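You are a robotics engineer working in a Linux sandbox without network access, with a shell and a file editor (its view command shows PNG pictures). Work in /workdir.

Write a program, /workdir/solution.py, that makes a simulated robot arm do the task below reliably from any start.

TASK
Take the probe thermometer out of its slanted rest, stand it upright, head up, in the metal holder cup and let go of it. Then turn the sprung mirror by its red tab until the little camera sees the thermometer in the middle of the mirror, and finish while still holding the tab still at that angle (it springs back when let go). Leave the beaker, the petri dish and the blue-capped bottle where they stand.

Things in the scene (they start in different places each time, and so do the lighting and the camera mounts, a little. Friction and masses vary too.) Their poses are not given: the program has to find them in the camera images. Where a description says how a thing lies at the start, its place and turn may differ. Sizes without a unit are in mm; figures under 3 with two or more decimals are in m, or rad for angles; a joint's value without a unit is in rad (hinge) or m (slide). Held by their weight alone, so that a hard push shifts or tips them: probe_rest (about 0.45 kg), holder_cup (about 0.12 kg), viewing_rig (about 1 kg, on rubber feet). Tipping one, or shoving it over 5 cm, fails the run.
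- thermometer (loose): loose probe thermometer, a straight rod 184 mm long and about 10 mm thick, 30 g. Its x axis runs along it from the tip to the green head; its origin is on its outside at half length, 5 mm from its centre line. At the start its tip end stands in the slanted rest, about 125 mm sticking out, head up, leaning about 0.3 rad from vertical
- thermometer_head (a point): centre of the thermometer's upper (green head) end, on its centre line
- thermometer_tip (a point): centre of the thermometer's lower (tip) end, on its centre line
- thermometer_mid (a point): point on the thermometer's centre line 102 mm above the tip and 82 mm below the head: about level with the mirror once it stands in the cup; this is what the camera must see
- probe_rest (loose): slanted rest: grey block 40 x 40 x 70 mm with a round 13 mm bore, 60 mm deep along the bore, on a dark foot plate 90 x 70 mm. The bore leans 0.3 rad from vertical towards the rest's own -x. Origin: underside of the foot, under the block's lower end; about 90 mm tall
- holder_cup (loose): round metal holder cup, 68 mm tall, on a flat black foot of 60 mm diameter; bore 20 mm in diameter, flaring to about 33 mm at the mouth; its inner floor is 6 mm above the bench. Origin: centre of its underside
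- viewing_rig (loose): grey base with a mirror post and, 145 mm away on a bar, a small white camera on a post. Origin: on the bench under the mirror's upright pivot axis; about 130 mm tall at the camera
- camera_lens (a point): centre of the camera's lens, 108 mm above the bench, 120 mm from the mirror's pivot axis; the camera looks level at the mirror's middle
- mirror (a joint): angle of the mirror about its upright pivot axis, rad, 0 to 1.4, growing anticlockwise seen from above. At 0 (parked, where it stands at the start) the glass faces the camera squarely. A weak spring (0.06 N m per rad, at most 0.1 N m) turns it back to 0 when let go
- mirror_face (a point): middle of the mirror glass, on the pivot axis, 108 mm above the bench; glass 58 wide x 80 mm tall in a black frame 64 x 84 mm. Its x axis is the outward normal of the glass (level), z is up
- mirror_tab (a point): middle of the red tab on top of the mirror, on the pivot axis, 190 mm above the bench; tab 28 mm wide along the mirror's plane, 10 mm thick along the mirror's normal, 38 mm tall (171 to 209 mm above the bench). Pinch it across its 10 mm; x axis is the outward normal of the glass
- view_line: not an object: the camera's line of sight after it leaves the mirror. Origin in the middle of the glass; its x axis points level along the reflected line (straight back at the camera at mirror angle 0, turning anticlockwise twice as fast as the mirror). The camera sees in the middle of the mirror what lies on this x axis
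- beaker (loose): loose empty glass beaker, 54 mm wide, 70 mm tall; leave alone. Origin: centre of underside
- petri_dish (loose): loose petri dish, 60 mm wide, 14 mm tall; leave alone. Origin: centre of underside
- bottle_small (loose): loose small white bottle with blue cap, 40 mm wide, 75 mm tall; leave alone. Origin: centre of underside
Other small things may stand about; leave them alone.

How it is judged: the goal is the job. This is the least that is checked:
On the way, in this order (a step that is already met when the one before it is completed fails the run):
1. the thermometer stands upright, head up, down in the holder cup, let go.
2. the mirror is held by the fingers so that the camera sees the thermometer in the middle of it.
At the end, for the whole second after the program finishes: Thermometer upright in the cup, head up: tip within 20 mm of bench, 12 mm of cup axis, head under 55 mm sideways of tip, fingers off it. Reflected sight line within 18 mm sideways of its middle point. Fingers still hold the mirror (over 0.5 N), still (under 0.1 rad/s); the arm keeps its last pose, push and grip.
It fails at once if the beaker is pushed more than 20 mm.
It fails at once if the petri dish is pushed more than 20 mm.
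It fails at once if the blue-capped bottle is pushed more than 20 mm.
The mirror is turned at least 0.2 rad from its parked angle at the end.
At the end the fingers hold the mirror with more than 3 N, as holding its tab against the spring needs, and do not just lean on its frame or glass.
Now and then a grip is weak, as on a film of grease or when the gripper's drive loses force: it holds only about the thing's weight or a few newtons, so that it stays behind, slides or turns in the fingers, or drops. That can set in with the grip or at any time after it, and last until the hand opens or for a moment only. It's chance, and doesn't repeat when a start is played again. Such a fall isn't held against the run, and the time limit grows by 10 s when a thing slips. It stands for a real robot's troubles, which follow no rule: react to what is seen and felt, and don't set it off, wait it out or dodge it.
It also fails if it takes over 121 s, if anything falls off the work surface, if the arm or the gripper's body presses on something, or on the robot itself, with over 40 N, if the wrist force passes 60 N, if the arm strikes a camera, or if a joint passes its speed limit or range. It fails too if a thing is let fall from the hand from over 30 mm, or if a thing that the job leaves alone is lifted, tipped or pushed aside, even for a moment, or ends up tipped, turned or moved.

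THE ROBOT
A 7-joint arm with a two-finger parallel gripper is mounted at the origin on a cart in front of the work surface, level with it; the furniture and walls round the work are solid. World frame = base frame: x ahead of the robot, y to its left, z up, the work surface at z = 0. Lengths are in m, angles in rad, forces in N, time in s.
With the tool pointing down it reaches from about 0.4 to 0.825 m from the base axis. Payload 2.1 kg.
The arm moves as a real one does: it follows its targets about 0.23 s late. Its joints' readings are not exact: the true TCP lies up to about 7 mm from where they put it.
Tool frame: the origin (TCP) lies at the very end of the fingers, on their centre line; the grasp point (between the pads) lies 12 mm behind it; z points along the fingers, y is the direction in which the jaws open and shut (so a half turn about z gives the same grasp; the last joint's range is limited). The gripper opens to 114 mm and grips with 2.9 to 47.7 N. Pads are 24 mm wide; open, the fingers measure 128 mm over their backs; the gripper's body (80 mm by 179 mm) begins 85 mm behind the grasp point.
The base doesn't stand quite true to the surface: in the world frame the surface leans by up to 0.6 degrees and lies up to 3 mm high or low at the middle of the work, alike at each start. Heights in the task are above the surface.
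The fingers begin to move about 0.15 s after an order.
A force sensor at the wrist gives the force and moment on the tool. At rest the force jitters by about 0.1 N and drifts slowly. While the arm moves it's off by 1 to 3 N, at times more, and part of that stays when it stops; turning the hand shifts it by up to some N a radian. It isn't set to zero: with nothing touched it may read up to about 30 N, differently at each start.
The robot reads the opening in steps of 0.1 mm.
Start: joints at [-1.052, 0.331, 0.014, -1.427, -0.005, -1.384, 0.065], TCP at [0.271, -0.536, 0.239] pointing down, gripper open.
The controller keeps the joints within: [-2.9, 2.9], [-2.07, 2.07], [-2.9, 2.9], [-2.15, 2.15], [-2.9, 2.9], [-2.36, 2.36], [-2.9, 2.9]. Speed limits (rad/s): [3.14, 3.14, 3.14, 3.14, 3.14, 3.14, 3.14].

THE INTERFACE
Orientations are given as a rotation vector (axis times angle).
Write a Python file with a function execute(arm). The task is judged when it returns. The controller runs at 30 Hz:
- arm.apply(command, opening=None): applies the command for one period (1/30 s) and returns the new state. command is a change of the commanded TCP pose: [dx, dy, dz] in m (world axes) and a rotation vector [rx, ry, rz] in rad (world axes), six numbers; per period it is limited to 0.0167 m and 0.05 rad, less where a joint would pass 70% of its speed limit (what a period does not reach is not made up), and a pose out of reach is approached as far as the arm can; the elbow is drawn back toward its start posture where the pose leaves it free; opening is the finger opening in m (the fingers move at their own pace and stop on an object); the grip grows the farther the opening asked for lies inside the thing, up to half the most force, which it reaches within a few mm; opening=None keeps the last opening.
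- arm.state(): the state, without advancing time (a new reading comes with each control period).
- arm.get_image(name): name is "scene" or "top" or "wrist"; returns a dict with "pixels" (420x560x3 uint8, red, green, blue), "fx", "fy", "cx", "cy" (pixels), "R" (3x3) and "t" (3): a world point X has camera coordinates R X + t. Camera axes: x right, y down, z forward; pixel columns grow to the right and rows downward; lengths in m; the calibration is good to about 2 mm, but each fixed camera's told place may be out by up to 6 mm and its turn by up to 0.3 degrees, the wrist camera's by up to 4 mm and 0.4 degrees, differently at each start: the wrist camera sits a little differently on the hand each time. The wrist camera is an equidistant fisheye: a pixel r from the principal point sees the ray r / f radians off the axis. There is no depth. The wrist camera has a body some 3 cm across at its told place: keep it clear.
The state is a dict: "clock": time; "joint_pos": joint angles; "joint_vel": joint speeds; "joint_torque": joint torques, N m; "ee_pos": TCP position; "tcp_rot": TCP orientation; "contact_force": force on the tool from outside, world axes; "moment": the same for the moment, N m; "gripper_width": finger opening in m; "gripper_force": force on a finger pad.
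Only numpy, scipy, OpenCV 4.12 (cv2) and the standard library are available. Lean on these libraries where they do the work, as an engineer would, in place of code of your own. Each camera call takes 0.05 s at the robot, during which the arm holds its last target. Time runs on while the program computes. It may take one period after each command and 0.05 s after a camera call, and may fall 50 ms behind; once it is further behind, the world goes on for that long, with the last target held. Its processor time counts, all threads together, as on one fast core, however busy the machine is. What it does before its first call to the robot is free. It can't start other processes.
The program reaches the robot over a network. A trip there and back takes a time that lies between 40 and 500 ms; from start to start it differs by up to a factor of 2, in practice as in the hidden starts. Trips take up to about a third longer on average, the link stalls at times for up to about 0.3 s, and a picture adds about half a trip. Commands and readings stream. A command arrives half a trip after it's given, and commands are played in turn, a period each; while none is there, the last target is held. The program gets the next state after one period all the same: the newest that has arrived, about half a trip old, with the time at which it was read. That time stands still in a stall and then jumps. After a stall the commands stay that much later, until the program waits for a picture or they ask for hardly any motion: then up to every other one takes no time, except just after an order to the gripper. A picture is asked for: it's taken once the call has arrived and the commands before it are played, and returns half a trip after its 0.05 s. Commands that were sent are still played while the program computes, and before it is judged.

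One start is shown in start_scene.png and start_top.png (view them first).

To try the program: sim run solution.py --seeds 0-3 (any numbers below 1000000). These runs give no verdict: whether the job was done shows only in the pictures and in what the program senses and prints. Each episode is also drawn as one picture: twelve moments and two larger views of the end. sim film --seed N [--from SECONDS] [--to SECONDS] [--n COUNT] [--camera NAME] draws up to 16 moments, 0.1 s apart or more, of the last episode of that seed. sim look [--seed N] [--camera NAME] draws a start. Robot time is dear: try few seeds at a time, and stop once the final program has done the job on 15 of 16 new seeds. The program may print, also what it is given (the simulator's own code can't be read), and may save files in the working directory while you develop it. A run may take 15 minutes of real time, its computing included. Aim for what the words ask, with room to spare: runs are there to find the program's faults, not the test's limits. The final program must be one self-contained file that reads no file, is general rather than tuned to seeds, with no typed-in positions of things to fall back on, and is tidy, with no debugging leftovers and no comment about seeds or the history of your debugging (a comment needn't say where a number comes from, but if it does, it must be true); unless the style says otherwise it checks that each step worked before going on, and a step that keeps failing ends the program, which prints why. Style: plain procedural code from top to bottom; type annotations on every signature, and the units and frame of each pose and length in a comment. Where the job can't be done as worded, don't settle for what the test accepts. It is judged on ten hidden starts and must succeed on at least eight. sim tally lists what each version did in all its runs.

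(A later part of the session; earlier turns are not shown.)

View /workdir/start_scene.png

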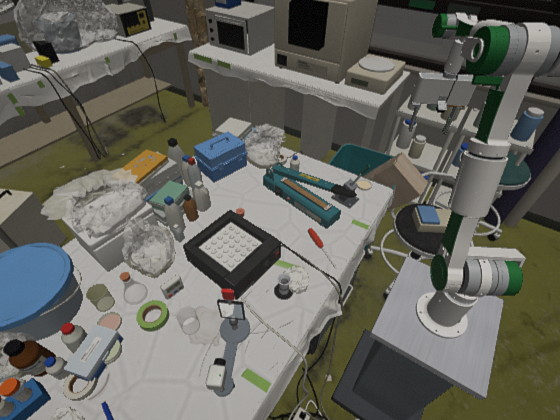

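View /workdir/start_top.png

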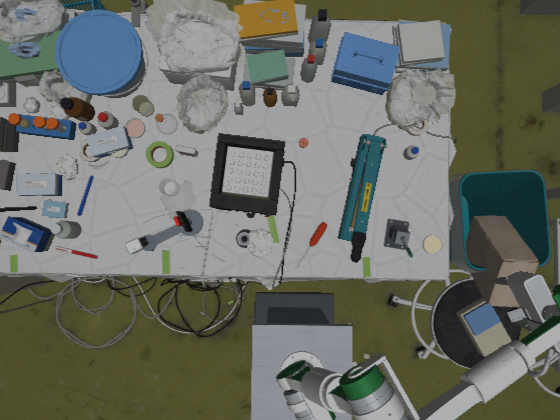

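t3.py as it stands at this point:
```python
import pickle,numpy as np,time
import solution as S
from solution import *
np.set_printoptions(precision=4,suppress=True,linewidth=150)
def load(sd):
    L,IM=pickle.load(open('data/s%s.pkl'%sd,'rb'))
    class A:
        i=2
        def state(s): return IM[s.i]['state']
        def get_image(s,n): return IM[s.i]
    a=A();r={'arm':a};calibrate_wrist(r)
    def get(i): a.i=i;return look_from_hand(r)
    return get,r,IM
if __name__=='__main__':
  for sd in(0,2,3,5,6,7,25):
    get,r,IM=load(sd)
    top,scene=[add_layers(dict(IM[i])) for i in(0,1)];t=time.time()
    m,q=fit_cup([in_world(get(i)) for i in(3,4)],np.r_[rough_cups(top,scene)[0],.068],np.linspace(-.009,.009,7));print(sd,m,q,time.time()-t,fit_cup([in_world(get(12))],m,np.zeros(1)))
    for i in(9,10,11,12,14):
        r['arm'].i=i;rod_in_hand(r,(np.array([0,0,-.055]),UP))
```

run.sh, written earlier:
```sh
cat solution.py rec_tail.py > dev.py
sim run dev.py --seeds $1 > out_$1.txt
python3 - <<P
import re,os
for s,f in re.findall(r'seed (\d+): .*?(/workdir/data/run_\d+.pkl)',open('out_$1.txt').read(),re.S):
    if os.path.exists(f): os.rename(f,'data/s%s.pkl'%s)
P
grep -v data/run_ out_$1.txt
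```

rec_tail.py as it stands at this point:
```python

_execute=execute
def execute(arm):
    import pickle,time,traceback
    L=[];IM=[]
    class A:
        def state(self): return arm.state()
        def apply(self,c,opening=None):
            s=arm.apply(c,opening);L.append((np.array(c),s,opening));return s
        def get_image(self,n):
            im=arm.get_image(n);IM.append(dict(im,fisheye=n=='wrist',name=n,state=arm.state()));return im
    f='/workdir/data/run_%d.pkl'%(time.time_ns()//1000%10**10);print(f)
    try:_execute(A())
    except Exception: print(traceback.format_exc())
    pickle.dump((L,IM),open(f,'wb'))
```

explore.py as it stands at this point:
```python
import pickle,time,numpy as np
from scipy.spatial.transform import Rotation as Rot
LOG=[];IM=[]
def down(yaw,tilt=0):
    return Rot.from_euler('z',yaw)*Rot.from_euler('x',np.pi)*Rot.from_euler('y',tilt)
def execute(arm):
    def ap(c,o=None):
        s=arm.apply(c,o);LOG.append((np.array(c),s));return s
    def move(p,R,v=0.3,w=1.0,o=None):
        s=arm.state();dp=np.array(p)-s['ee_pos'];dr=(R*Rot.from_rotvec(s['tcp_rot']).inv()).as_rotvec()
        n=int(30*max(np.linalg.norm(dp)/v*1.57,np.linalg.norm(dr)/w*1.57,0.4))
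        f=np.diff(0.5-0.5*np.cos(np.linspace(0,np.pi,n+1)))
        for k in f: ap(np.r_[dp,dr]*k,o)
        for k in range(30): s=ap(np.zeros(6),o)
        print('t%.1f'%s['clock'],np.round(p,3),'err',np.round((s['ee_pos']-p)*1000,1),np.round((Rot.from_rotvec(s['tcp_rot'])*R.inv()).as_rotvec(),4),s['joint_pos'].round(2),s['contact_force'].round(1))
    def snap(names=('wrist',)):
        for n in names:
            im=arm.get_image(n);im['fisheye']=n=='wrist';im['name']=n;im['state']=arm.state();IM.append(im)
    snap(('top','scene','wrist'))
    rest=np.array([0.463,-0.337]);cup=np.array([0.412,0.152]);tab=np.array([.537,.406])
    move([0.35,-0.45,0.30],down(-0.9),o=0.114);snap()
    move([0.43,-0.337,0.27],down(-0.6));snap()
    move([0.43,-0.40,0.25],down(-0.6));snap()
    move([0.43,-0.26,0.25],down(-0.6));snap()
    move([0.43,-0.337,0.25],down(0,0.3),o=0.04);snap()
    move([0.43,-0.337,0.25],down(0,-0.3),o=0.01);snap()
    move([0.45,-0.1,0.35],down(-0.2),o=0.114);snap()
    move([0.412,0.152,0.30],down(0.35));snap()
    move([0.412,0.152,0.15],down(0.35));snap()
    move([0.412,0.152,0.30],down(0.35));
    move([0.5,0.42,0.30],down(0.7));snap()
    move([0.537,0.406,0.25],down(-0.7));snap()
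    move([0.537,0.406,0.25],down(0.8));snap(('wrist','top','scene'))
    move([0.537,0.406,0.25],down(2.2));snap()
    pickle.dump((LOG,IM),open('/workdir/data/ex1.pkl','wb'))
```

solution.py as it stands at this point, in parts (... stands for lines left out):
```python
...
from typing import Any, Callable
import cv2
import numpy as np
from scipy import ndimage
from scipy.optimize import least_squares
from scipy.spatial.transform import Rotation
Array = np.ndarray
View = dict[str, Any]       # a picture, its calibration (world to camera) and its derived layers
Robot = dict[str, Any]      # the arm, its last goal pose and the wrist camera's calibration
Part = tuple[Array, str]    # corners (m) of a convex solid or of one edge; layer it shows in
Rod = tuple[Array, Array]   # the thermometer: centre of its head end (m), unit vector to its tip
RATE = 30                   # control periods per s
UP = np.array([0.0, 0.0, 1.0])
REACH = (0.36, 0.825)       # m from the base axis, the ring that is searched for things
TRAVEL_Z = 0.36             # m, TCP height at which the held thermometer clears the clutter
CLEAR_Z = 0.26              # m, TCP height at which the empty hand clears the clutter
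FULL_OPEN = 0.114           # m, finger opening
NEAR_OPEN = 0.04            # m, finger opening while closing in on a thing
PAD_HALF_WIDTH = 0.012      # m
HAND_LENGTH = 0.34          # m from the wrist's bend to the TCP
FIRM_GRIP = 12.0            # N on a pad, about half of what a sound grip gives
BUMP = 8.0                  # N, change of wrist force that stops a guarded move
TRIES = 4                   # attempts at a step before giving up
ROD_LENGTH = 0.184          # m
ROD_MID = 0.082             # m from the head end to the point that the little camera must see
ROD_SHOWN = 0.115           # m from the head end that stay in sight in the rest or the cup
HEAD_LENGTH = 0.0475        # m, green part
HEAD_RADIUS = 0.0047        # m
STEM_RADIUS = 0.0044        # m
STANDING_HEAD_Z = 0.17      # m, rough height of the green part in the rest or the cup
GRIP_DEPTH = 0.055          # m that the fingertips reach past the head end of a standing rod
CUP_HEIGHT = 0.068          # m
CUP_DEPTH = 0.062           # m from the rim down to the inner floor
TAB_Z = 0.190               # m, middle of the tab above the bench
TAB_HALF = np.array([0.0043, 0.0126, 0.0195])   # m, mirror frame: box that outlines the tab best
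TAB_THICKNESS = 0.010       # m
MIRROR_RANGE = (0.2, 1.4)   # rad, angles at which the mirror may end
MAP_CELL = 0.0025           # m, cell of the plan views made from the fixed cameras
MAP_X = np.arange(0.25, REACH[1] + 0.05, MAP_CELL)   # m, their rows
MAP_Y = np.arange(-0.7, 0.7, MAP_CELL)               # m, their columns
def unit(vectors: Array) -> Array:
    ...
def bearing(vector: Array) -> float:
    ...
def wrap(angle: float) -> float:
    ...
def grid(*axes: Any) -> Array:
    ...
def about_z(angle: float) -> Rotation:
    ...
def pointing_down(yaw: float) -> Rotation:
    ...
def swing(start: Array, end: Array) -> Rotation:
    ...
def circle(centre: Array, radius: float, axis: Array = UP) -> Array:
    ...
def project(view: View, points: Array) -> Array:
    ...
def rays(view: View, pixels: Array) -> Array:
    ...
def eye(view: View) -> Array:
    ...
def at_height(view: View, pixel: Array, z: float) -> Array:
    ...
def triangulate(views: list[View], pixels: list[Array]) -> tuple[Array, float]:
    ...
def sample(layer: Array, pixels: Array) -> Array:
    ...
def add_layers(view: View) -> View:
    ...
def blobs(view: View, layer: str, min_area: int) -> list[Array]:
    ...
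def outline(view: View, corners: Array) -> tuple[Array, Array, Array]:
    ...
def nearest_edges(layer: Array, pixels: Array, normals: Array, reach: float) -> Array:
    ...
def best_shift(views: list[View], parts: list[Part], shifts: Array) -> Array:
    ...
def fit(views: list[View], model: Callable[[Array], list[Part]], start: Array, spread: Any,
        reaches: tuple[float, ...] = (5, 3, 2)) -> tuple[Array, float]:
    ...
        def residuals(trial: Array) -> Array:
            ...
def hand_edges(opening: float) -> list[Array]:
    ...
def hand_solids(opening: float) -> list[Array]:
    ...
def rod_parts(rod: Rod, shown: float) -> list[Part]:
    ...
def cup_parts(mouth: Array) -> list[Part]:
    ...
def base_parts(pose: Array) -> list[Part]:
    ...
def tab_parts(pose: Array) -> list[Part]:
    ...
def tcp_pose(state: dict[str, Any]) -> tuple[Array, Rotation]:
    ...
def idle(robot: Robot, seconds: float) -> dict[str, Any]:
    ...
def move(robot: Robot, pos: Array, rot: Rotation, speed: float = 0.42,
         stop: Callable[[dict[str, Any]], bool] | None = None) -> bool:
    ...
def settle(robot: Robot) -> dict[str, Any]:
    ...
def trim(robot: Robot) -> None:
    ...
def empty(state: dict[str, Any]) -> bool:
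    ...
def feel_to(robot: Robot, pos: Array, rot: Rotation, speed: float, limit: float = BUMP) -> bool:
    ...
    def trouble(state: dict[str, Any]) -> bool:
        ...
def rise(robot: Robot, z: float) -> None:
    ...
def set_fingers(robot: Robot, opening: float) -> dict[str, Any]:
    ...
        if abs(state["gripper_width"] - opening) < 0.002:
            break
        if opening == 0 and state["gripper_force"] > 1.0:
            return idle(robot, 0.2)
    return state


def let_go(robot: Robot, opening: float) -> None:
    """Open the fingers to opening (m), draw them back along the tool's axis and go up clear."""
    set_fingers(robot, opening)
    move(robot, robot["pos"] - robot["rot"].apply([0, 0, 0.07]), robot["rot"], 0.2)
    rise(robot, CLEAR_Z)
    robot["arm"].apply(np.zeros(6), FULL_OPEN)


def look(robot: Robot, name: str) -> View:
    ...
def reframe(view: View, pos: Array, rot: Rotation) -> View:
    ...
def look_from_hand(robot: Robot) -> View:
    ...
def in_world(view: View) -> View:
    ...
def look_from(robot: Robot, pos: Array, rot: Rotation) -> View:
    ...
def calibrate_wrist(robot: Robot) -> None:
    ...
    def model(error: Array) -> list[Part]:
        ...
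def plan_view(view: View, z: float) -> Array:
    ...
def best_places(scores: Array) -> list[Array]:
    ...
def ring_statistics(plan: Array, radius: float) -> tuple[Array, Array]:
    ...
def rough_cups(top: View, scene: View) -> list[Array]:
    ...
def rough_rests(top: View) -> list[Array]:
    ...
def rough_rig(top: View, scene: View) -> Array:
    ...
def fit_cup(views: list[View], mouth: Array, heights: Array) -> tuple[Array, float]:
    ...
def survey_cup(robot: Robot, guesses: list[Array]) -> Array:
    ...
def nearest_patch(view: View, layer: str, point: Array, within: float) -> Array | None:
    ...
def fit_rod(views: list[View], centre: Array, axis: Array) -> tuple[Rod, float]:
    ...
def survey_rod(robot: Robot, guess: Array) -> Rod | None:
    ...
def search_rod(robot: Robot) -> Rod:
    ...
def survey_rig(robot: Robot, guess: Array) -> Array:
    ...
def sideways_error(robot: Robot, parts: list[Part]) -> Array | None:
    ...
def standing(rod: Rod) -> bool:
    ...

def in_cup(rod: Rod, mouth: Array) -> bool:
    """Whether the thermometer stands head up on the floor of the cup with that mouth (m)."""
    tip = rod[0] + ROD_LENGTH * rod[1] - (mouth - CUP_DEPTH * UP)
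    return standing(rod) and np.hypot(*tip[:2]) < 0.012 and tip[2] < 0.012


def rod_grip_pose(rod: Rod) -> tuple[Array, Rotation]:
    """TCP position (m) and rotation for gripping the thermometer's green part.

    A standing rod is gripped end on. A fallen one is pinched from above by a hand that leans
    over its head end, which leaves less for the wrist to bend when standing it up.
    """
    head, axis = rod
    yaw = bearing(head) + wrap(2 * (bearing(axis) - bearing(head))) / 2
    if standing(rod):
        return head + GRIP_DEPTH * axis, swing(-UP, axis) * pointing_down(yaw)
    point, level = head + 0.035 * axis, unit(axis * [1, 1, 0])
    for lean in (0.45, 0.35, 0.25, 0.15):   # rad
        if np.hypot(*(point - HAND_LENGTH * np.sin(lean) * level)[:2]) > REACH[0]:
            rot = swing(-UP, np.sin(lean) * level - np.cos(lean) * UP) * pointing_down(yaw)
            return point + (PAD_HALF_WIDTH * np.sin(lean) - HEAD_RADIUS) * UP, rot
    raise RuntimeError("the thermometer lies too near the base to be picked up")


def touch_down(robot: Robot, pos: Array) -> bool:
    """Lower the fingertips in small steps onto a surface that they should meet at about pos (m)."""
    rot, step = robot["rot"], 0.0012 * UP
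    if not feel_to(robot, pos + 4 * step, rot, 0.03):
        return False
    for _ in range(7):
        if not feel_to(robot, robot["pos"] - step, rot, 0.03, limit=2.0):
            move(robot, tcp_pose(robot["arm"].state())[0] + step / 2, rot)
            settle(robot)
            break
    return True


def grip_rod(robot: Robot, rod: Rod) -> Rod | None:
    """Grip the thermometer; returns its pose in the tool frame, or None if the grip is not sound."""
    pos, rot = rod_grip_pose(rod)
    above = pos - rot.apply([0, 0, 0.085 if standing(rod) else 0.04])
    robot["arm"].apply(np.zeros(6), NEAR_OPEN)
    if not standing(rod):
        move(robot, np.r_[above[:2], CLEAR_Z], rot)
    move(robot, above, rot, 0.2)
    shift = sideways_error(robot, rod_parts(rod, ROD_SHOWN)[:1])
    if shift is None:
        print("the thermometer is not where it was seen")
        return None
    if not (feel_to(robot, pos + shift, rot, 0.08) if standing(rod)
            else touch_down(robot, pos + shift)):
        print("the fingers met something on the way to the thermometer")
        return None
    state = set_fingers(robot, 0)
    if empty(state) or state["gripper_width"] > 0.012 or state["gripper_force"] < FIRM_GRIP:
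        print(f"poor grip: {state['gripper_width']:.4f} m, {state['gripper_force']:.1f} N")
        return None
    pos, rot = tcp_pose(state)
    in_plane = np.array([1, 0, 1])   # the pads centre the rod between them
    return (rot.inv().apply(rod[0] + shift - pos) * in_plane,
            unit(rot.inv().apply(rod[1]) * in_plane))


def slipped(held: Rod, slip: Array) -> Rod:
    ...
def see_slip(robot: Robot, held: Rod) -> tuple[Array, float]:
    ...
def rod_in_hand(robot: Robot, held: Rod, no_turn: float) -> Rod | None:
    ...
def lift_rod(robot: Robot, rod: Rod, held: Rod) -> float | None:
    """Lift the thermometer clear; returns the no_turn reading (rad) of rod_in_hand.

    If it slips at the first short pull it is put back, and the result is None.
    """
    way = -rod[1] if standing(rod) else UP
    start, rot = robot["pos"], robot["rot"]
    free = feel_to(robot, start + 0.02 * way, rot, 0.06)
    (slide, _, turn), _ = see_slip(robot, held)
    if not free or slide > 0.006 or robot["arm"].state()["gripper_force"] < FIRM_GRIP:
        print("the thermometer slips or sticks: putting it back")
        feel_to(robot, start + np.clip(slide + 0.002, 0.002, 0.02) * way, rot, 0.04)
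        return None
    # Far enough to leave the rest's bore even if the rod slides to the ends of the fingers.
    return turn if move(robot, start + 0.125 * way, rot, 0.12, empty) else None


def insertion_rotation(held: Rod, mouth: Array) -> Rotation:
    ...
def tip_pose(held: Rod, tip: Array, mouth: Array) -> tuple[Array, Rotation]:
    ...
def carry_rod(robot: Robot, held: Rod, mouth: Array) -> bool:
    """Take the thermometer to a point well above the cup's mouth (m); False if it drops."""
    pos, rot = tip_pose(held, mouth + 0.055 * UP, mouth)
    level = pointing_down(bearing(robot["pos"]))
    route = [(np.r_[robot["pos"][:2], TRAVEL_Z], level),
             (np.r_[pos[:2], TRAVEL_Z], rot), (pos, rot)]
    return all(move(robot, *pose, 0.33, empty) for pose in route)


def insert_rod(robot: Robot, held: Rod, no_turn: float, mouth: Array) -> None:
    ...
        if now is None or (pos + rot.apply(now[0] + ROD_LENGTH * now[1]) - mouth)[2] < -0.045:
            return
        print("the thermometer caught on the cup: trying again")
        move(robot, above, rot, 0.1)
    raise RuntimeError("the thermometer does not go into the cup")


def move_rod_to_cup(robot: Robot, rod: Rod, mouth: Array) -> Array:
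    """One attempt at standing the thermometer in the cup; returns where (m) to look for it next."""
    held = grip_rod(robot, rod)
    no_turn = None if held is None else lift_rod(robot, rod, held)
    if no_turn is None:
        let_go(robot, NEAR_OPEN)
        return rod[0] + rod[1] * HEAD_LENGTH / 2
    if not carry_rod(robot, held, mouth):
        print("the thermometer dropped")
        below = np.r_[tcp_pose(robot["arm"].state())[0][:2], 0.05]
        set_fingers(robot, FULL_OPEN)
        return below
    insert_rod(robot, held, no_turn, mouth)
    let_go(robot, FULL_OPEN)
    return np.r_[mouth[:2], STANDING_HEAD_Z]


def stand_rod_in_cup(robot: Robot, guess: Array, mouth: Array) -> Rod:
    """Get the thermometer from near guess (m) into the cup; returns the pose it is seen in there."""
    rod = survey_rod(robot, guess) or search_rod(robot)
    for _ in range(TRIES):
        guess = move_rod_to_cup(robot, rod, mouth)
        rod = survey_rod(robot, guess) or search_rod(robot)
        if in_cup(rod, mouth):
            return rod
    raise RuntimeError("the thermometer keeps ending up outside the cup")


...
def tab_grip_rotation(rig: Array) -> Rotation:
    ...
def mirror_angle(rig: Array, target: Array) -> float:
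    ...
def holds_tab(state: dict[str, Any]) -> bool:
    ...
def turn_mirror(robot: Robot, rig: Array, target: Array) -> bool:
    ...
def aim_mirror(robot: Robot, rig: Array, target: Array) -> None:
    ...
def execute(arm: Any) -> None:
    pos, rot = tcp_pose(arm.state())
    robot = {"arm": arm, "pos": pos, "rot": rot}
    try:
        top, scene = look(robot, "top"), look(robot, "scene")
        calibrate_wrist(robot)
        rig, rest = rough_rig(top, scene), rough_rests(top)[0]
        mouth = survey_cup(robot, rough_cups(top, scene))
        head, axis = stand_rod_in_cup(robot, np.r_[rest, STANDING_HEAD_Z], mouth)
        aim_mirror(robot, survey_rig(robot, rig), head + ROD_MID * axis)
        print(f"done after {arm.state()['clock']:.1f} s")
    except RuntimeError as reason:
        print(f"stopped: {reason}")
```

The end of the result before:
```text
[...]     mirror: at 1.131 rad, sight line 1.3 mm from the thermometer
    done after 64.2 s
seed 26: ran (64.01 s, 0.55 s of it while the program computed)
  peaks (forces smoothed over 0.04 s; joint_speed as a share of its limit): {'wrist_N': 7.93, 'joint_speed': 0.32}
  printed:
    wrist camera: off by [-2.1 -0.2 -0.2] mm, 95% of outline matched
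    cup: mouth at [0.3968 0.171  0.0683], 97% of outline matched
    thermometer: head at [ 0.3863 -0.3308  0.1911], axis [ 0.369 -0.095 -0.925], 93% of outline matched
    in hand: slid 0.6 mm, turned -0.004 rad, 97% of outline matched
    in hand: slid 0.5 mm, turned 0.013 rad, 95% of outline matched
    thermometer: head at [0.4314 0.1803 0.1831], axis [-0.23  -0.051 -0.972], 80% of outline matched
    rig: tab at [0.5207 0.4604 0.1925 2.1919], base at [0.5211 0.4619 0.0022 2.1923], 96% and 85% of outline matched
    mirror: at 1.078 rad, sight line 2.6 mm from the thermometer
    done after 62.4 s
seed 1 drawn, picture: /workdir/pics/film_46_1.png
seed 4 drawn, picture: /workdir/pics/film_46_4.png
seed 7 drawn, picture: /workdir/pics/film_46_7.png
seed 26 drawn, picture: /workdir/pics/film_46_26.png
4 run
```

```bash
cd /workdir; python3 - <<'E'
s=open('rec_tail.py').read()
s=s.replace("    pickle.dump","    A().get_image('scene');A().get_image('wrist')\n    pickle.dump")
open('rec_tail.py','w').write(s)
s=s.replace("""            s=arm.apply(c,opening);""","""            s=arm.state()
            if F['n']==0 and s['gripper_force']>12 and s['ee_pos'][2]>.3 and bearing(s['ee_pos'])>F['at']: F['n']=1;opening=.02;print('INJECT drop',s['ee_pos'],s['clock'])
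            elif 0<F['n']<10:
                F['n']+=1
                if F['n']==10: opening=0
            s=arm.apply(c,opening)
            if F['m']<2 and s['ee_pos'][1]>.33 and s['ee_pos'][0]>.46 and s['gripper_force']>12:
                F['k']+=1
                if F['k']>40: s=dict(s,gripper_force=2.);F['m']=1
            elif F['m']==1 and s['gripper_width']>.02:F['m']=2
            """).replace("L=[];IM=[]","L=[];IM=[];F={'n':0,'m':0,'k':0,'at':np.random.default_rng(time.time_ns()).uniform(-.7,.2)}")
open('inj_tail.py','w').write(s)
E
sed 's/rec_tail/inj_tail/' run.sh > inj.sh; bash inj.sh 8-11
```

```text
seed 8: ran (53.55 s, 0.41 s of it while the program computed)
  peaks (forces smoothed over 0.04 s; joint_speed as a share of its limit): {'wrist_N': 1.96, 'joint_speed': 0.4}
  printed:
    wrist camera: off by [-0.3 -1.7 -0.2] mm, 97% of outline matched
    cup: mouth at [0.3613 0.2376 0.0693], 81% of outline matched
    thermometer: head at [ 0.4703 -0.3456  0.191 ], axis [ 0.345 -0.148 -0.927], 92% of outline matched
    in hand: slid 0.8 mm, turned 0.004 rad, 97% of outline matched
    INJECT drop [ 0.49923731 -0.16883625  0.36084654] 32.4833
    the thermometer dropped
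    stopped: the thermometer is not in sight
seed 9: stopped at 73.21 s: the arm or the gripper's body pressed on something with over 40 N (gripper body/arm wrist3 on mirror_c4) (73.21 s, 0.49 s of it while the program computed)
  peaks (forces smoothed over 0.04 s; joint_speed as a share of its limit): {'wrist_N': 41.9, 'joint_speed': 0.75}
  printed:
    wrist camera: off by [ 0.1  1.3 -0.8] mm, 93% of outline matched
    cup: mouth at [0.4405 0.2752 0.0696], 99% of outline matched
    thermometer: head at [ 0.5444 -0.3232  0.1917], axis [ 0.332 -0.154 -0.931], 84% of outline matched
    in hand: slid 4.7 mm, turned 0.009 rad, 100% of outline matched
    the thermometer slips or sticks: putting it back
    thermometer: head at [ 0.5447 -0.3224  0.1921], axis [ 0.329 -0.157 -0.931], 78% of outline matched
    in hand: slid 3.8 mm, turned 0.025 rad, 92% of outline matched
    INJECT drop [ 0.56884851 -0.049457    0.35943934] 52.3833
    the thermometer dropped
    thermometer: head at [0.5442 0.3599 0.0114], axis [-0.512 -0.856 -0.065], 86% of outline matched
seed 10: ran (47.48 s, 0.49 s of it while the program computed)
  peaks (forces smoothed over 0.04 s; joint_speed as a share of its limit): {'wrist_N': 1.94, 'joint_speed': 0.4}
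  printed:
    wrist camera: off by [-1.7 -2.4  2.5] mm, 95% of outline matched
    cup: mouth at [0.3948 0.2424 0.0703], 99% of outline matched
    thermometer: head at [ 0.4573 -0.3427  0.1904], axis [ 0.263 -0.269 -0.927], 89% of outline matched
    in hand: slid -0.5 mm, turned 0.002 rad, 100% of outline matched
    INJECT drop [ 0.49626566 -0.17301523  0.3601584 ] 30.625
    the thermometer dropped
    thermometer: head at [0.3346 0.0516 0.0068], axis [ 0.917 -0.397 -0.024], 93% of outline matched
    stopped: the thermometer lies too near the base to be picked up
seed 11: stopped at 47.97 s: the force at the wrist passed 60 N (47.97 s, 0.5 s of it while the program computed)
  peaks (forces smoothed over 0.04 s; joint_speed as a share of its limit): {'wrist_N': 61.37, 'joint_speed': 0.4}
  printed:
    wrist camera: off by [-2.4  0.2  2.1] mm, 95% of outline matched
    cup: mouth at [0.393  0.2457 0.07  ], 90% of outline matched
    thermometer: head at [ 0.5731 -0.3176  0.191 ], axis [ 0.2   -0.303 -0.932], 89% of outline matched
    in hand: slid -0.6 mm, turned 0.008 rad, 97% of outline matched
    INJECT drop [ 0.56381131 -0.03053017  0.3604676 ] 30.9417
    the thermometer dropped
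    thermometer: head at [0.496  0.3195 0.0076], axis [-0.082 -0.995 -0.057], 62% of outline matched
seed 8 drawn, picture: /workdir/pics/film_50_8.png
seed 9 drawn, picture: /workdir/pics/film_50_9.png
seed 10 drawn, picture: /workdir/pics/film_50_10.png
seed 11 drawn, picture: /workdir/pics/film_50_11.png
4 run
```

```bash
cd /workdir; sim film --seed 8 --from 32.3 --to 35.3 --n 12 --camera top; python3 -c "
import cv2,numpy as np
cv2.imwrite('pics/a.png',np.vstack([cv2.imread('pics/film_50_%d.png'%i)[675:] for i in (8,9,10,11)]))"; ls data/s{8,9,10,11}.pkl
```

View /workdir/pics/a.png

```text
picture: /workdir/pics/part_0_8.png
data/s10.pkl
data/s8.pkl
ls: cannot access 'data/s9.pkl': No such file or directory
ls: cannot access 'data/s11.pkl': No such file or directory
```

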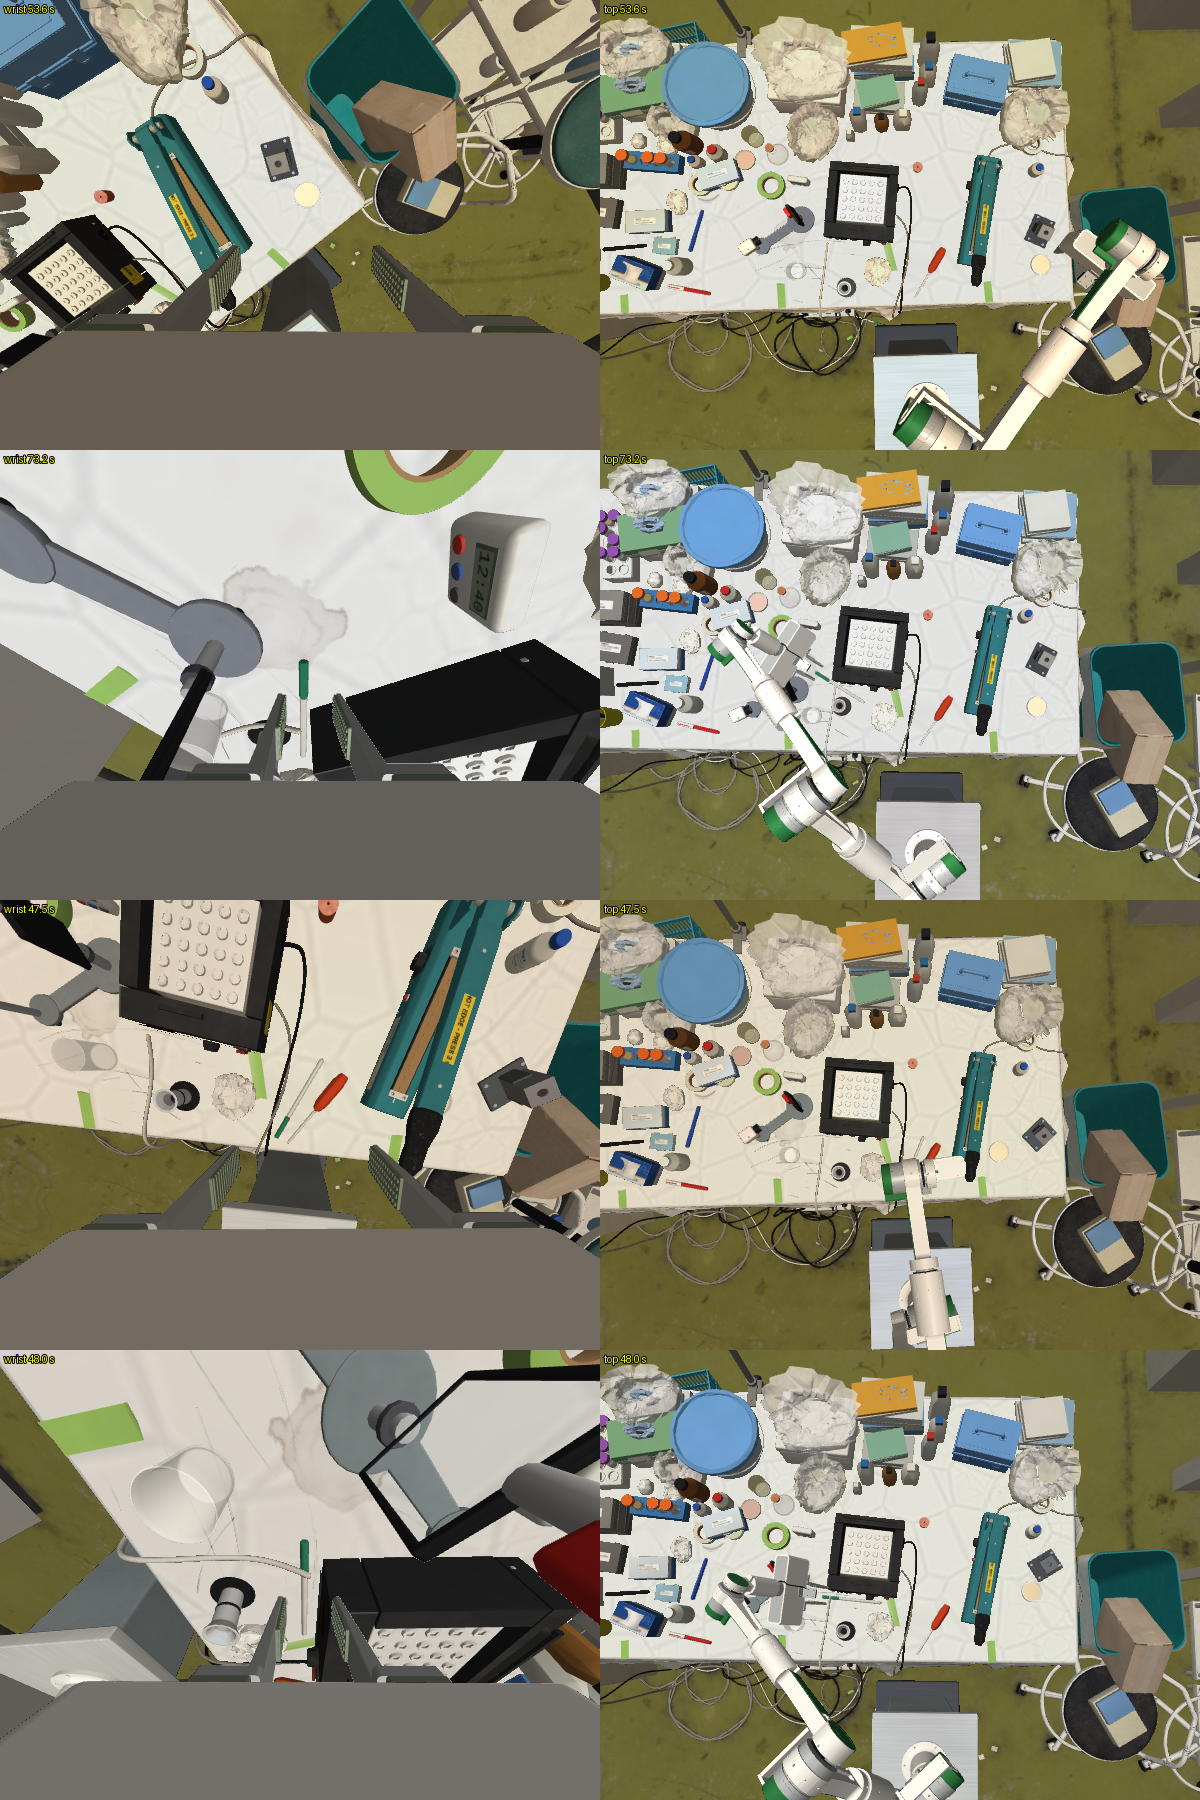

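View /workdir/pics/part_0_8.png

```bash
cd /workdir; cat > t4.py <<'E'
from t3 import *
# independent look at the end state: mirror frame, lens and rod from the last wrist picture and the fixed scene camera
o=[]
for sd,rig,ang in((1,[0.5191,0.4219,0.1916,2.2923],1.020),(4,[0.5331,0.4093,0.1917,2.2605],.847),(7,[0.5142,0.4359,0.1922,2.1619],1.131),(26,[0.5207,0.4604,0.1925,2.1923],1.078)):
    get,r,IM=load(sd);rig=np.array(rig);v=in_world(get(len(IM)-1))
    def fr(p): return [(rig[:3]+[p[0],p[1],0]+about_z(p[2]).apply(grid([-.0055,.0012],[-.032,.032],[-.124,-.04])),'colour')]
    c=rig[:3]+about_z(rig[3]).apply([.12,0,-.082]);ax=about_z(rig[3]).apply([1.,0,0])
    im=cv2.resize(v['pixels'][...,::-1],None,fx=4,fy=4,interpolation=cv2.INTER_CUBIC)
    n=about_z(rig[3]+ang).apply([0,1.,0])
    for z in(-.04,-.124):
        for p in project(v,rig[:3]+z*UP+np.linspace(-.032,.032,17)[:,None]*n): cv2.circle(im,tuple(((p+.5)*4).astype(int).tolist()),1,(0,255,255),-1)
    for p in project(v,np.vstack([circle(c,.012,ax),c])): cv2.circle(im,tuple(((p+.5)*4).astype(int).tolist()),2,(255,0,255),-1)
    o.append(np.clip(im[150:1200,500:1380]*1.5,0,255).astype('u1'))
cv2.imwrite('pics/a.png',np.vstack([np.hstack(o[:2]),np.hstack(o[2:])]))
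E
python3 t4.py
```

View /workdir/pics/a.png

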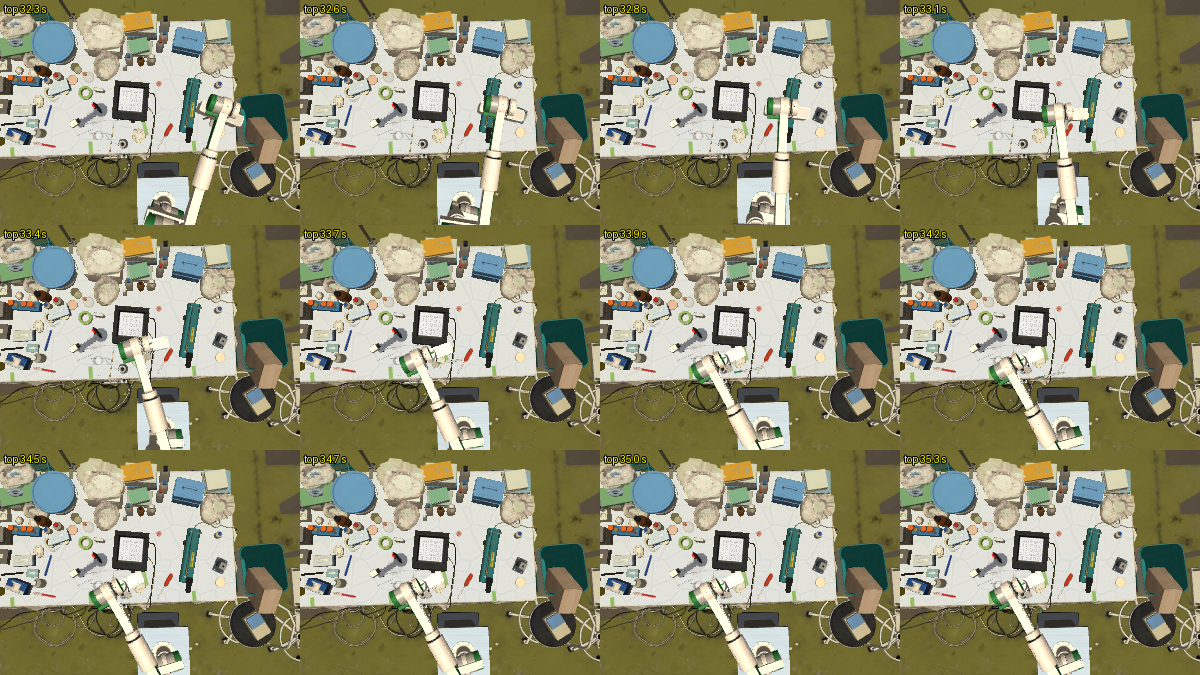

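```text
wrist camera: off by [-0.8 -2.7  0.1] mm, 95% of outline matched
wrist camera: off by [ 1.4 -0.1  3.6] mm, 94% of outline matched
wrist camera: off by [ 0.9 -1.7 -0.2] mm, 93% of outline matched
wrist camera: off by [-2.1 -0.2 -0.2] mm, 95% of outline matched
```

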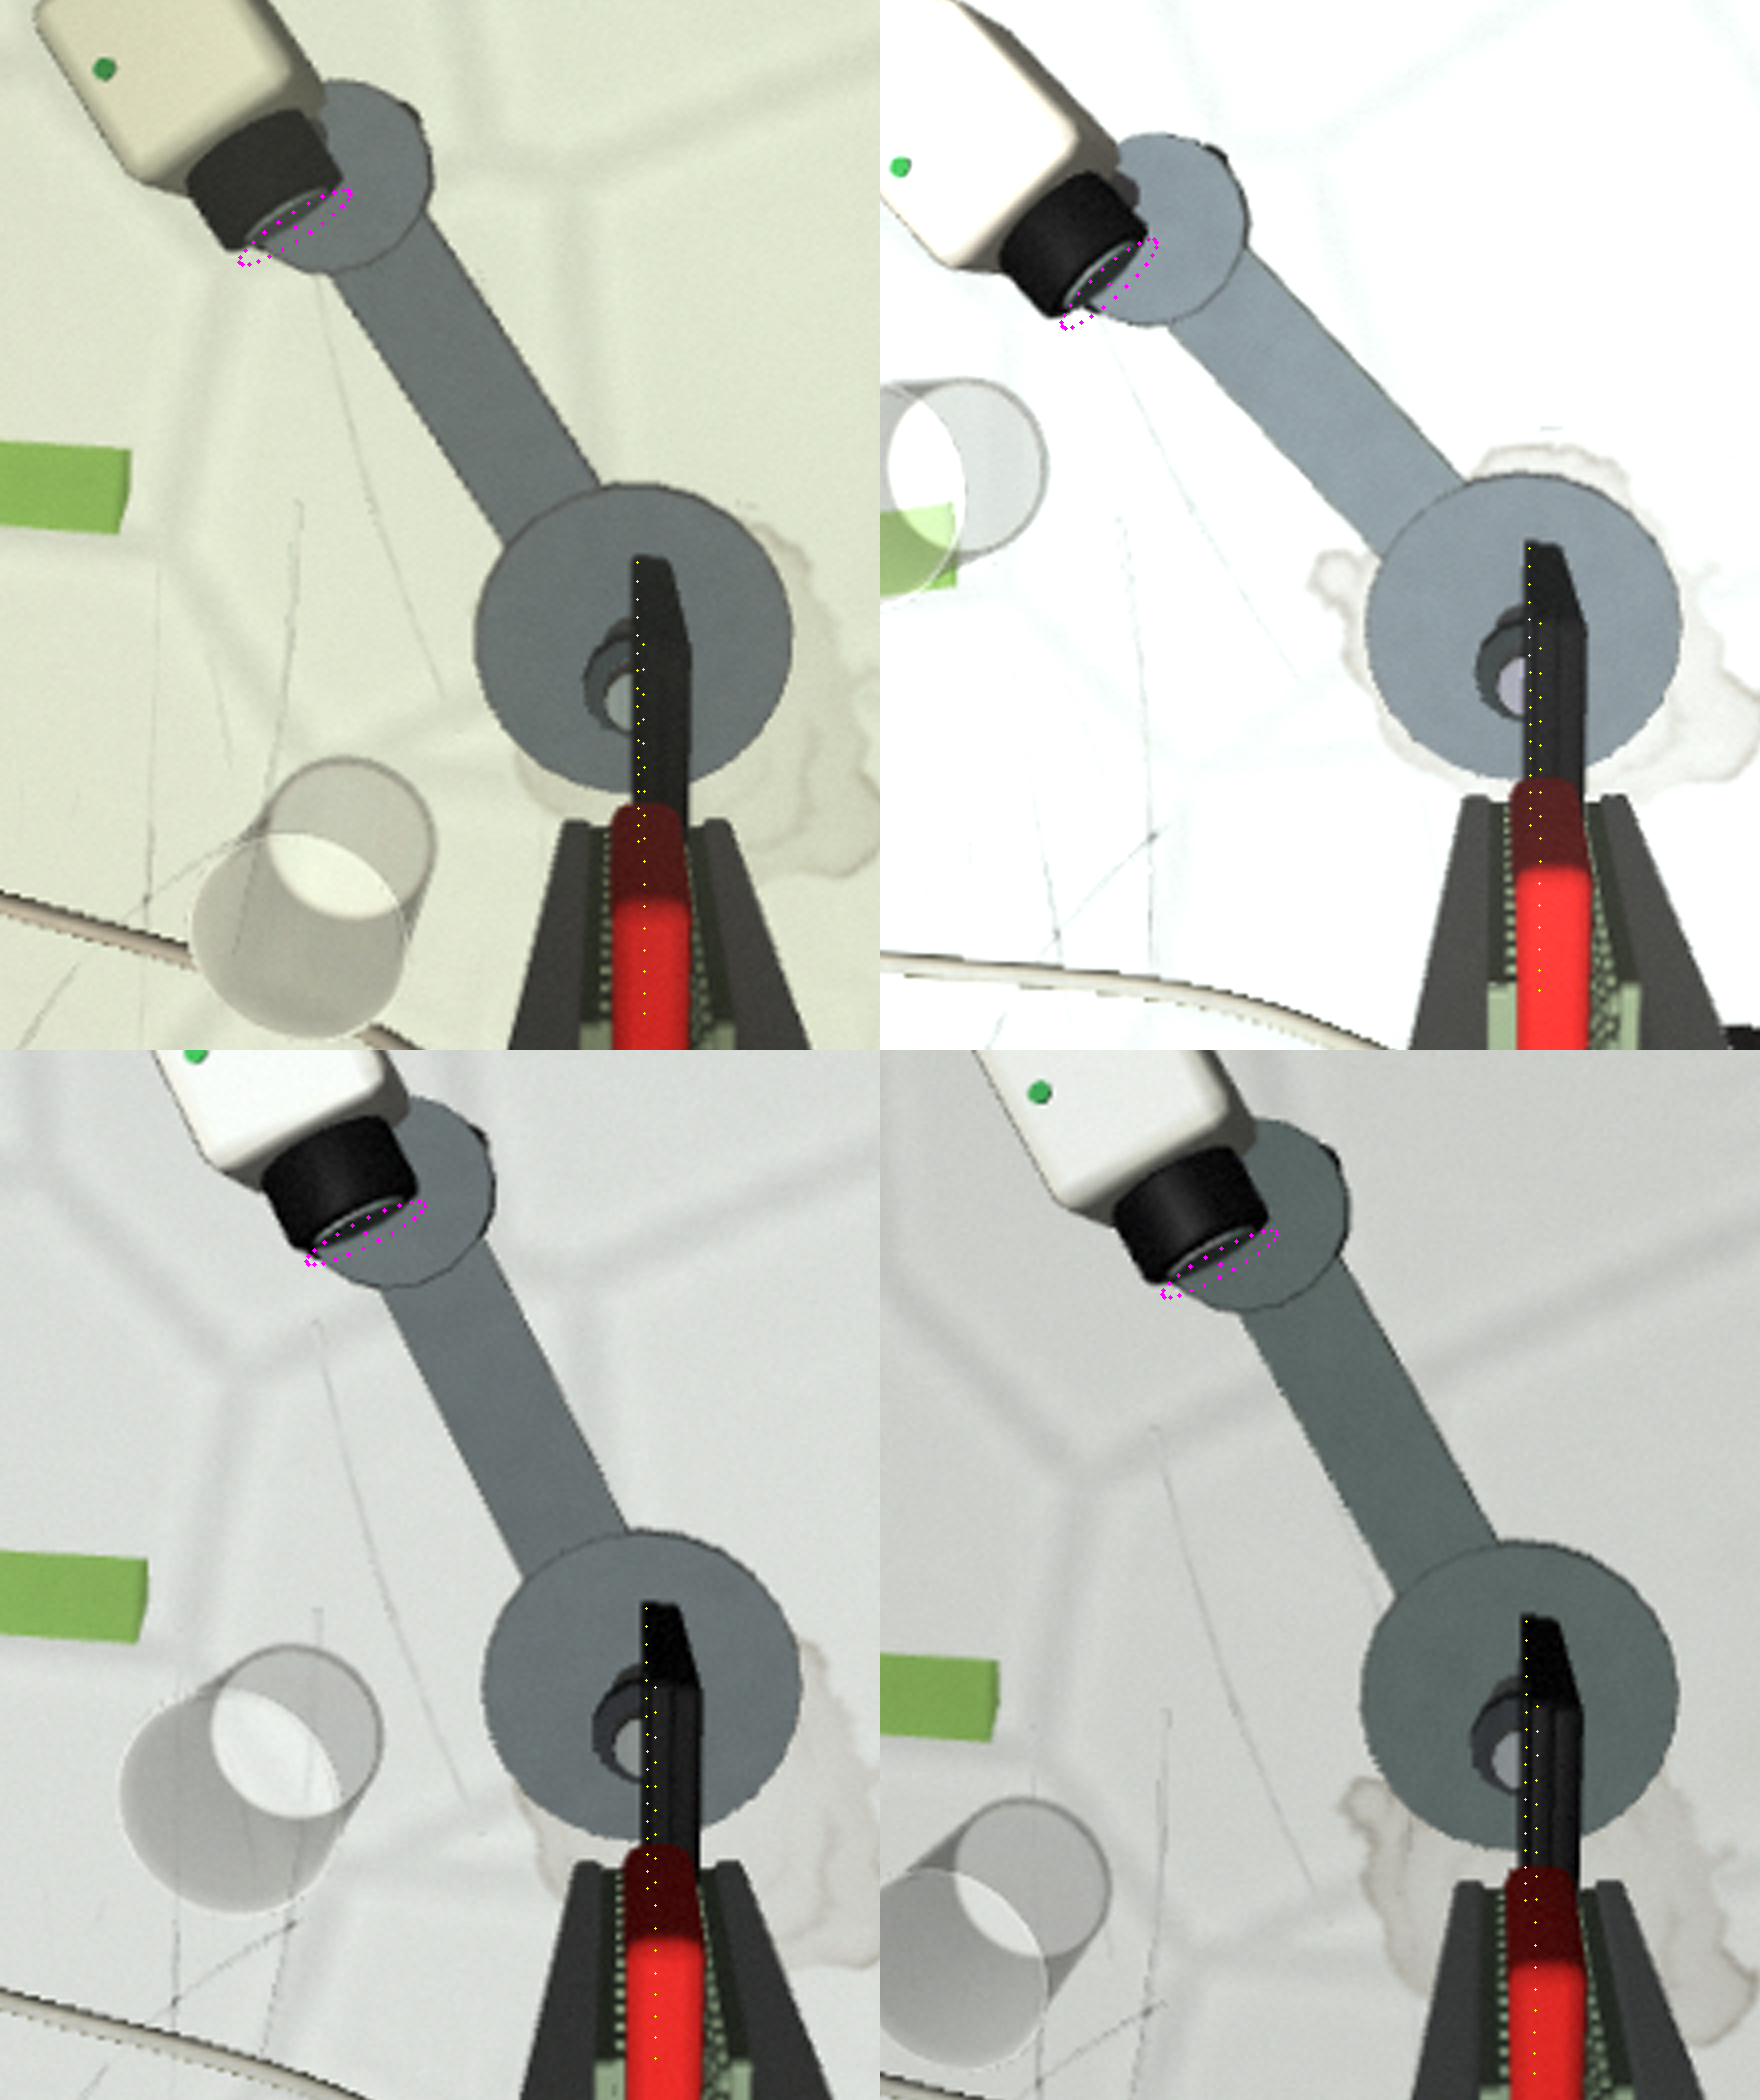

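```bash
cd /workdir; python3 - <<'E'
s=open('solution.py').read()
def rep(a,b):
    global s
    assert s.count(a)==1,(a,s.count(a));s=s.replace(a,b)
def between(a,b,new):
    global s
    i=s.index(a);j=s.index(b,i) if b else len(s);s=s[:i]+new+s[j:]
between('def let_go','def look(','''def let_go(robot: Robot, opening: float, way: Array) -> None:
    """Open the fingers to opening (m), draw them back in the direction way and go up clear."""
    set_fingers(robot, opening)
    move(robot, robot["pos"] + 0.07 * way, robot["rot"], 0.2)
    rise(robot, CLEAR_Z)
    robot["arm"].apply(np.zeros(6), FULL_OPEN)


''')
between('def rod_grip_pose','def touch_down','''def way_out(rod: Rod) -> Array:
    """The direction in which the thermometer is lifted, and against which it is approached."""
    return -rod[1] if standing(rod) else UP


def hand_fits(pos: Array, rot: Rotation, obstacles: Array) -> bool:
    """Whether the hand can come straight down to the TCP pose pos (m), rot past the obstacles."""
    boxes = [((-0.012, -0.032, -0.09), (0.012, 0.032, 0)),      # m, tool frame: fingers,
             ((-0.05, -0.09, -0.2), (0.04, 0.09, -0.09)),       # body,
             ((0.04, -0.025, -0.21), (0.095, 0.025, -0.155)),   # camera,
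             ((-0.05, -0.05, -HAND_LENGTH), (0.05, 0.05, -0.2))]   # wrist
    points = pos + rot.apply(np.vstack([grid(*np.linspace(*box, 8).T) for box in boxes]))
    gaps = np.linalg.norm(points[:, None, :2] - obstacles[:, :2], axis=2) - obstacles[:, 2]
    return not np.any((gaps < 0.012) & (points[:, 2:] < obstacles[:, 3] + 0.012))


def rod_grip_pose(rod: Rod, obstacles: Array) -> tuple[Array, Rotation]:
    """TCP position (m) and rotation for gripping the thermometer's green part.

    A standing rod is gripped end on. A fallen one is pinched from above by a hand that leans
    over its head end, which leaves less for the wrist to bend when standing it up.
    """
    head, axis = rod
    outwards = bearing(head)
    if standing(rod):
        yaw = outwards + wrap(2 * (bearing(axis) - outwards)) / 2
        return head + GRIP_DEPTH * axis, swing(-UP, axis) * pointing_down(yaw)
    point, level = head + 0.035 * axis, unit(axis * [1, 1, 0])
    for lean, yaw in grid([0.45, 0.35, 0.25, 0.15], bearing(axis) + np.array([0, np.pi])):   # rad
        rot = swing(-UP, np.sin(lean) * level - np.cos(lean) * UP) * pointing_down(yaw)
        pos = point + (PAD_HALF_WIDTH * np.sin(lean) - HEAD_RADIUS) * UP
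        wrist = pos - rot.apply([0, 0, HAND_LENGTH])
        if (abs(wrap(yaw - outwards)) < 2.4 and REACH[0] < np.hypot(*wrist[:2]) < REACH[1]
                and hand_fits(pos, rot, obstacles)):
            return pos, rot
    raise RuntimeError("the thermometer has fallen where the hand cannot get at it")


''')
between('def grip_rod','    shift = sideways_error(robot, rod_parts','''def grip_rod(robot: Robot, rod: Rod, obstacles: Array) -> Rod | None:
    """Grip the thermometer; returns its pose in the tool frame, or None if the grip is poor."""
    pos, rot = rod_grip_pose(rod, obstacles)
    robot["arm"].apply(np.zeros(6), NEAR_OPEN)
    if standing(rod):
        move(robot, pos + 0.085 * way_out(rod), rot, 0.2)
    else:
        move(robot, np.r_[pos[:2], CLEAR_Z], rot)
        settle(robot)
        if not feel_to(robot, pos + 0.03 * UP, rot, 0.1):
            rise(robot, CLEAR_Z)
            raise RuntimeError("something stands in the way of the fallen thermometer")
''')
rep('''    way = -rod[1] if standing(rod) else UP
    start, rot = robot["pos"], robot["rot"]
''','''    start, rot, way = robot["pos"], robot["rot"], way_out(rod)
''')
rep('''    # Far enough to leave the rest's bore even if the rod slides to the ends of the fingers.
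    return turn if move(robot, start + 0.125 * way, rot, 0.12, empty) else None''','''    # A standing rod leaves the rest's bore even if it slides to the ends of the fingers.
    distance, speed = (0.125, 0.12) if standing(rod) else (CLEAR_Z - start[2], 0.2)
    return turn if move(robot, start + distance * way, rot, speed, empty) else None''')
rep("move(robot, *pose, 0.33, empty)","move(robot, *pose, 0.27, empty)")
rep("def move_rod_to_cup(robot: Robot, rod: Rod, mouth: Array)","def move_rod_to_cup(robot: Robot, rod: Rod, mouth: Array, obstacles: Array)")
rep("held = grip_rod(robot, rod)","held = grip_rod(robot, rod, obstacles)")
rep("let_go(robot, NEAR_OPEN)","let_go(robot, NEAR_OPEN, way_out(rod))")
rep("let_go(robot, FULL_OPEN)",'let_go(robot, FULL_OPEN, -robot["rot"].apply(UP))')
rep("guess: Array, mouth: Array) -> Rod:","guess: Array, mouth: Array, obstacles: Array) -> Rod:")
rep("move_rod_to_cup(robot, rod, mouth)","move_rod_to_cup(robot, rod, mouth, obstacles)")
rep('''        head, axis = stand_rod_in_cup(robot, np.r_[rest, STANDING_HEAD_Z], mouth)
''','''        little_camera = rig[:3] + about_z(rig[3]).apply([0.145, 0, 0])
        obstacles = np.array([   # upright cylinders: x, y, radius, height (m)
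            [*rig[:2], 0.035, 0.21], [*little_camera[:2], 0.035, 0.13],
            [*mouth[:2], 0.025, CUP_HEIGHT], [*rest, 0.05, 0.09]])
        head, axis = stand_rod_in_cup(robot, np.r_[rest, STANDING_HEAD_Z], mouth, obstacles)
''')
open('solution.py','w').write(s)
t=open('inj_tail.py').read().replace("uniform(-.7,.2)","uniform(-.9,-.15)");open('inj_tail.py','w').write(t)
E
bash inj.sh 9,11,13,14
```

```text
seed 9: ran (118.47 s, 0.78 s of it while the program computed)
  peaks (forces smoothed over 0.04 s; joint_speed as a share of its limit): {'wrist_N': 13.62, 'joint_speed': 0.43}
  printed:
    wrist camera: off by [ 0.1  1.3 -0.8] mm, 93% of outline matched
    cup: mouth at [0.4405 0.2752 0.0696], 99% of outline matched
    thermometer: head at [ 0.5442 -0.3231  0.1914], axis [ 0.336 -0.156 -0.929], 80% of outline matched
    in hand: slid 0.5 mm, turned 0.011 rad, 92% of outline matched
    INJECT drop [ 0.54862657 -0.23486131  0.36005603] 32.3417
    the thermometer dropped
    thermometer: head at [0.4542 0.0563 0.0257], axis [ 0.245 -0.96  -0.133], 95% of outline matched
    poor grip: 0.0004 m, 2.9 N
    thermometer: head at [0.4522 0.0552 0.0248], axis [ 0.259 -0.957 -0.132], 95% of outline matched
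    poor grip: 0.0004 m, 2.9 N
    thermometer: head at [0.4509 0.0537 0.0234], axis [ 0.271 -0.954 -0.131], 96% of outline matched
    the fingers met something on the way to the thermometer
    thermometer: head at [0.4509 0.0542 0.024 ], axis [ 0.271 -0.953 -0.132], 95% of outline matched
    stopped: the thermometer keeps ending up outside the cup
seed 11: ran (118.29 s, 0.75 s of it while the program computed)
  peaks (forces smoothed over 0.04 s; joint_speed as a share of its limit): {'wrist_N': 12.55, 'joint_speed': 0.41}
  printed:
    wrist camera: off by [-2.4  0.2  2.1] mm, 95% of outline matched
    cup: mouth at [0.393  0.2457 0.07  ], 90% of outline matched
    thermometer: head at [ 0.573  -0.3176  0.1908], axis [ 0.202 -0.304 -0.931], 90% of outline matched
    in hand: slid -1.0 mm, turned 0.006 rad, 97% of outline matched
    INJECT drop [ 0.57227687 -0.08129524  0.36024442] 31.1833
    the thermometer dropped
    thermometer: head at [0.4696 0.0855 0.04  ], axis [ 0.085 -0.97  -0.227], 97% of outline matched
    poor grip: 0.0400 m, 1.3 N
    thermometer: head at [0.4684 0.0847 0.0359], axis [ 0.09  -0.972 -0.217], 94% of outline matched
    poor grip: 0.0400 m, 1.7 N
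    thermometer: head at [0.4687 0.085  0.0346], axis [ 0.089 -0.975 -0.205], 96% of outline matched
    poor grip: 0.0400 m, 1.7 N
    thermometer: head at [0.4681 0.0848 0.0307], axis [ 0.108 -0.986 -0.126], 91% of outline matched
    stopped: the thermometer keeps ending up outside the cup
seed 13: stopped at 54.55 s: the force at the wrist passed 60 N (54.55 s, 0.47 s of it while the program computed)
  peaks (forces smoothed over 0.04 s; joint_speed as a share of its limit): {'wrist_N': 60.29, 'joint_speed': 0.42}
  printed:
    wrist camera: off by [-0.   1.5 -1.4] mm, 95% of outline matched
    cup: mouth at [0.3649 0.2272 0.0692], 97% of outline matched
    thermometer: head at [ 0.5771 -0.2813  0.1919], axis [ 0.322 -0.176 -0.93 ], 86% of outline matched
    in hand: slid 0.2 mm, turned 0.012 rad, 89% of outline matched
    INJECT drop [ 0.56268172 -0.19499518  0.36021083] 30.8583
    the thermometer dropped
    thermometer: head at [0.3707 0.0303 0.0065], axis [ 0.796 -0.604 -0.026], 88% of outline matched
seed 14: ran (42.33 s, 0.65 s of it while the program computed)
  peaks (forces smoothed over 0.04 s; joint_speed as a share of its limit): {'wrist_N': 1.75, 'joint_speed': 0.17}
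  printed:
    wrist camera: off by [-1.4  1.4 -0.1] mm, 94% of outline matched
    cup: mouth at [0.3922 0.2283 0.0698], 100% of outline matched
    thermometer: head at [ 0.4754 -0.2741  0.207 ], axis [ 0.5   -0.341 -0.796], 22% of outline matched
    thermometer: head at [ 0.4837 -0.2795  0.1917], axis [-0.28   0.013 -0.96 ], 25% of outline matched
    stopped: the thermometer is not in sight
seed 9 drawn, picture: /workdir/pics/film_54_9.png
seed 11 drawn, picture: /workdir/pics/film_54_11.png
seed 13 drawn, picture: /workdir/pics/film_54_13.png
seed 14 drawn, picture: /workdir/pics/film_54_14.png
4 run
```

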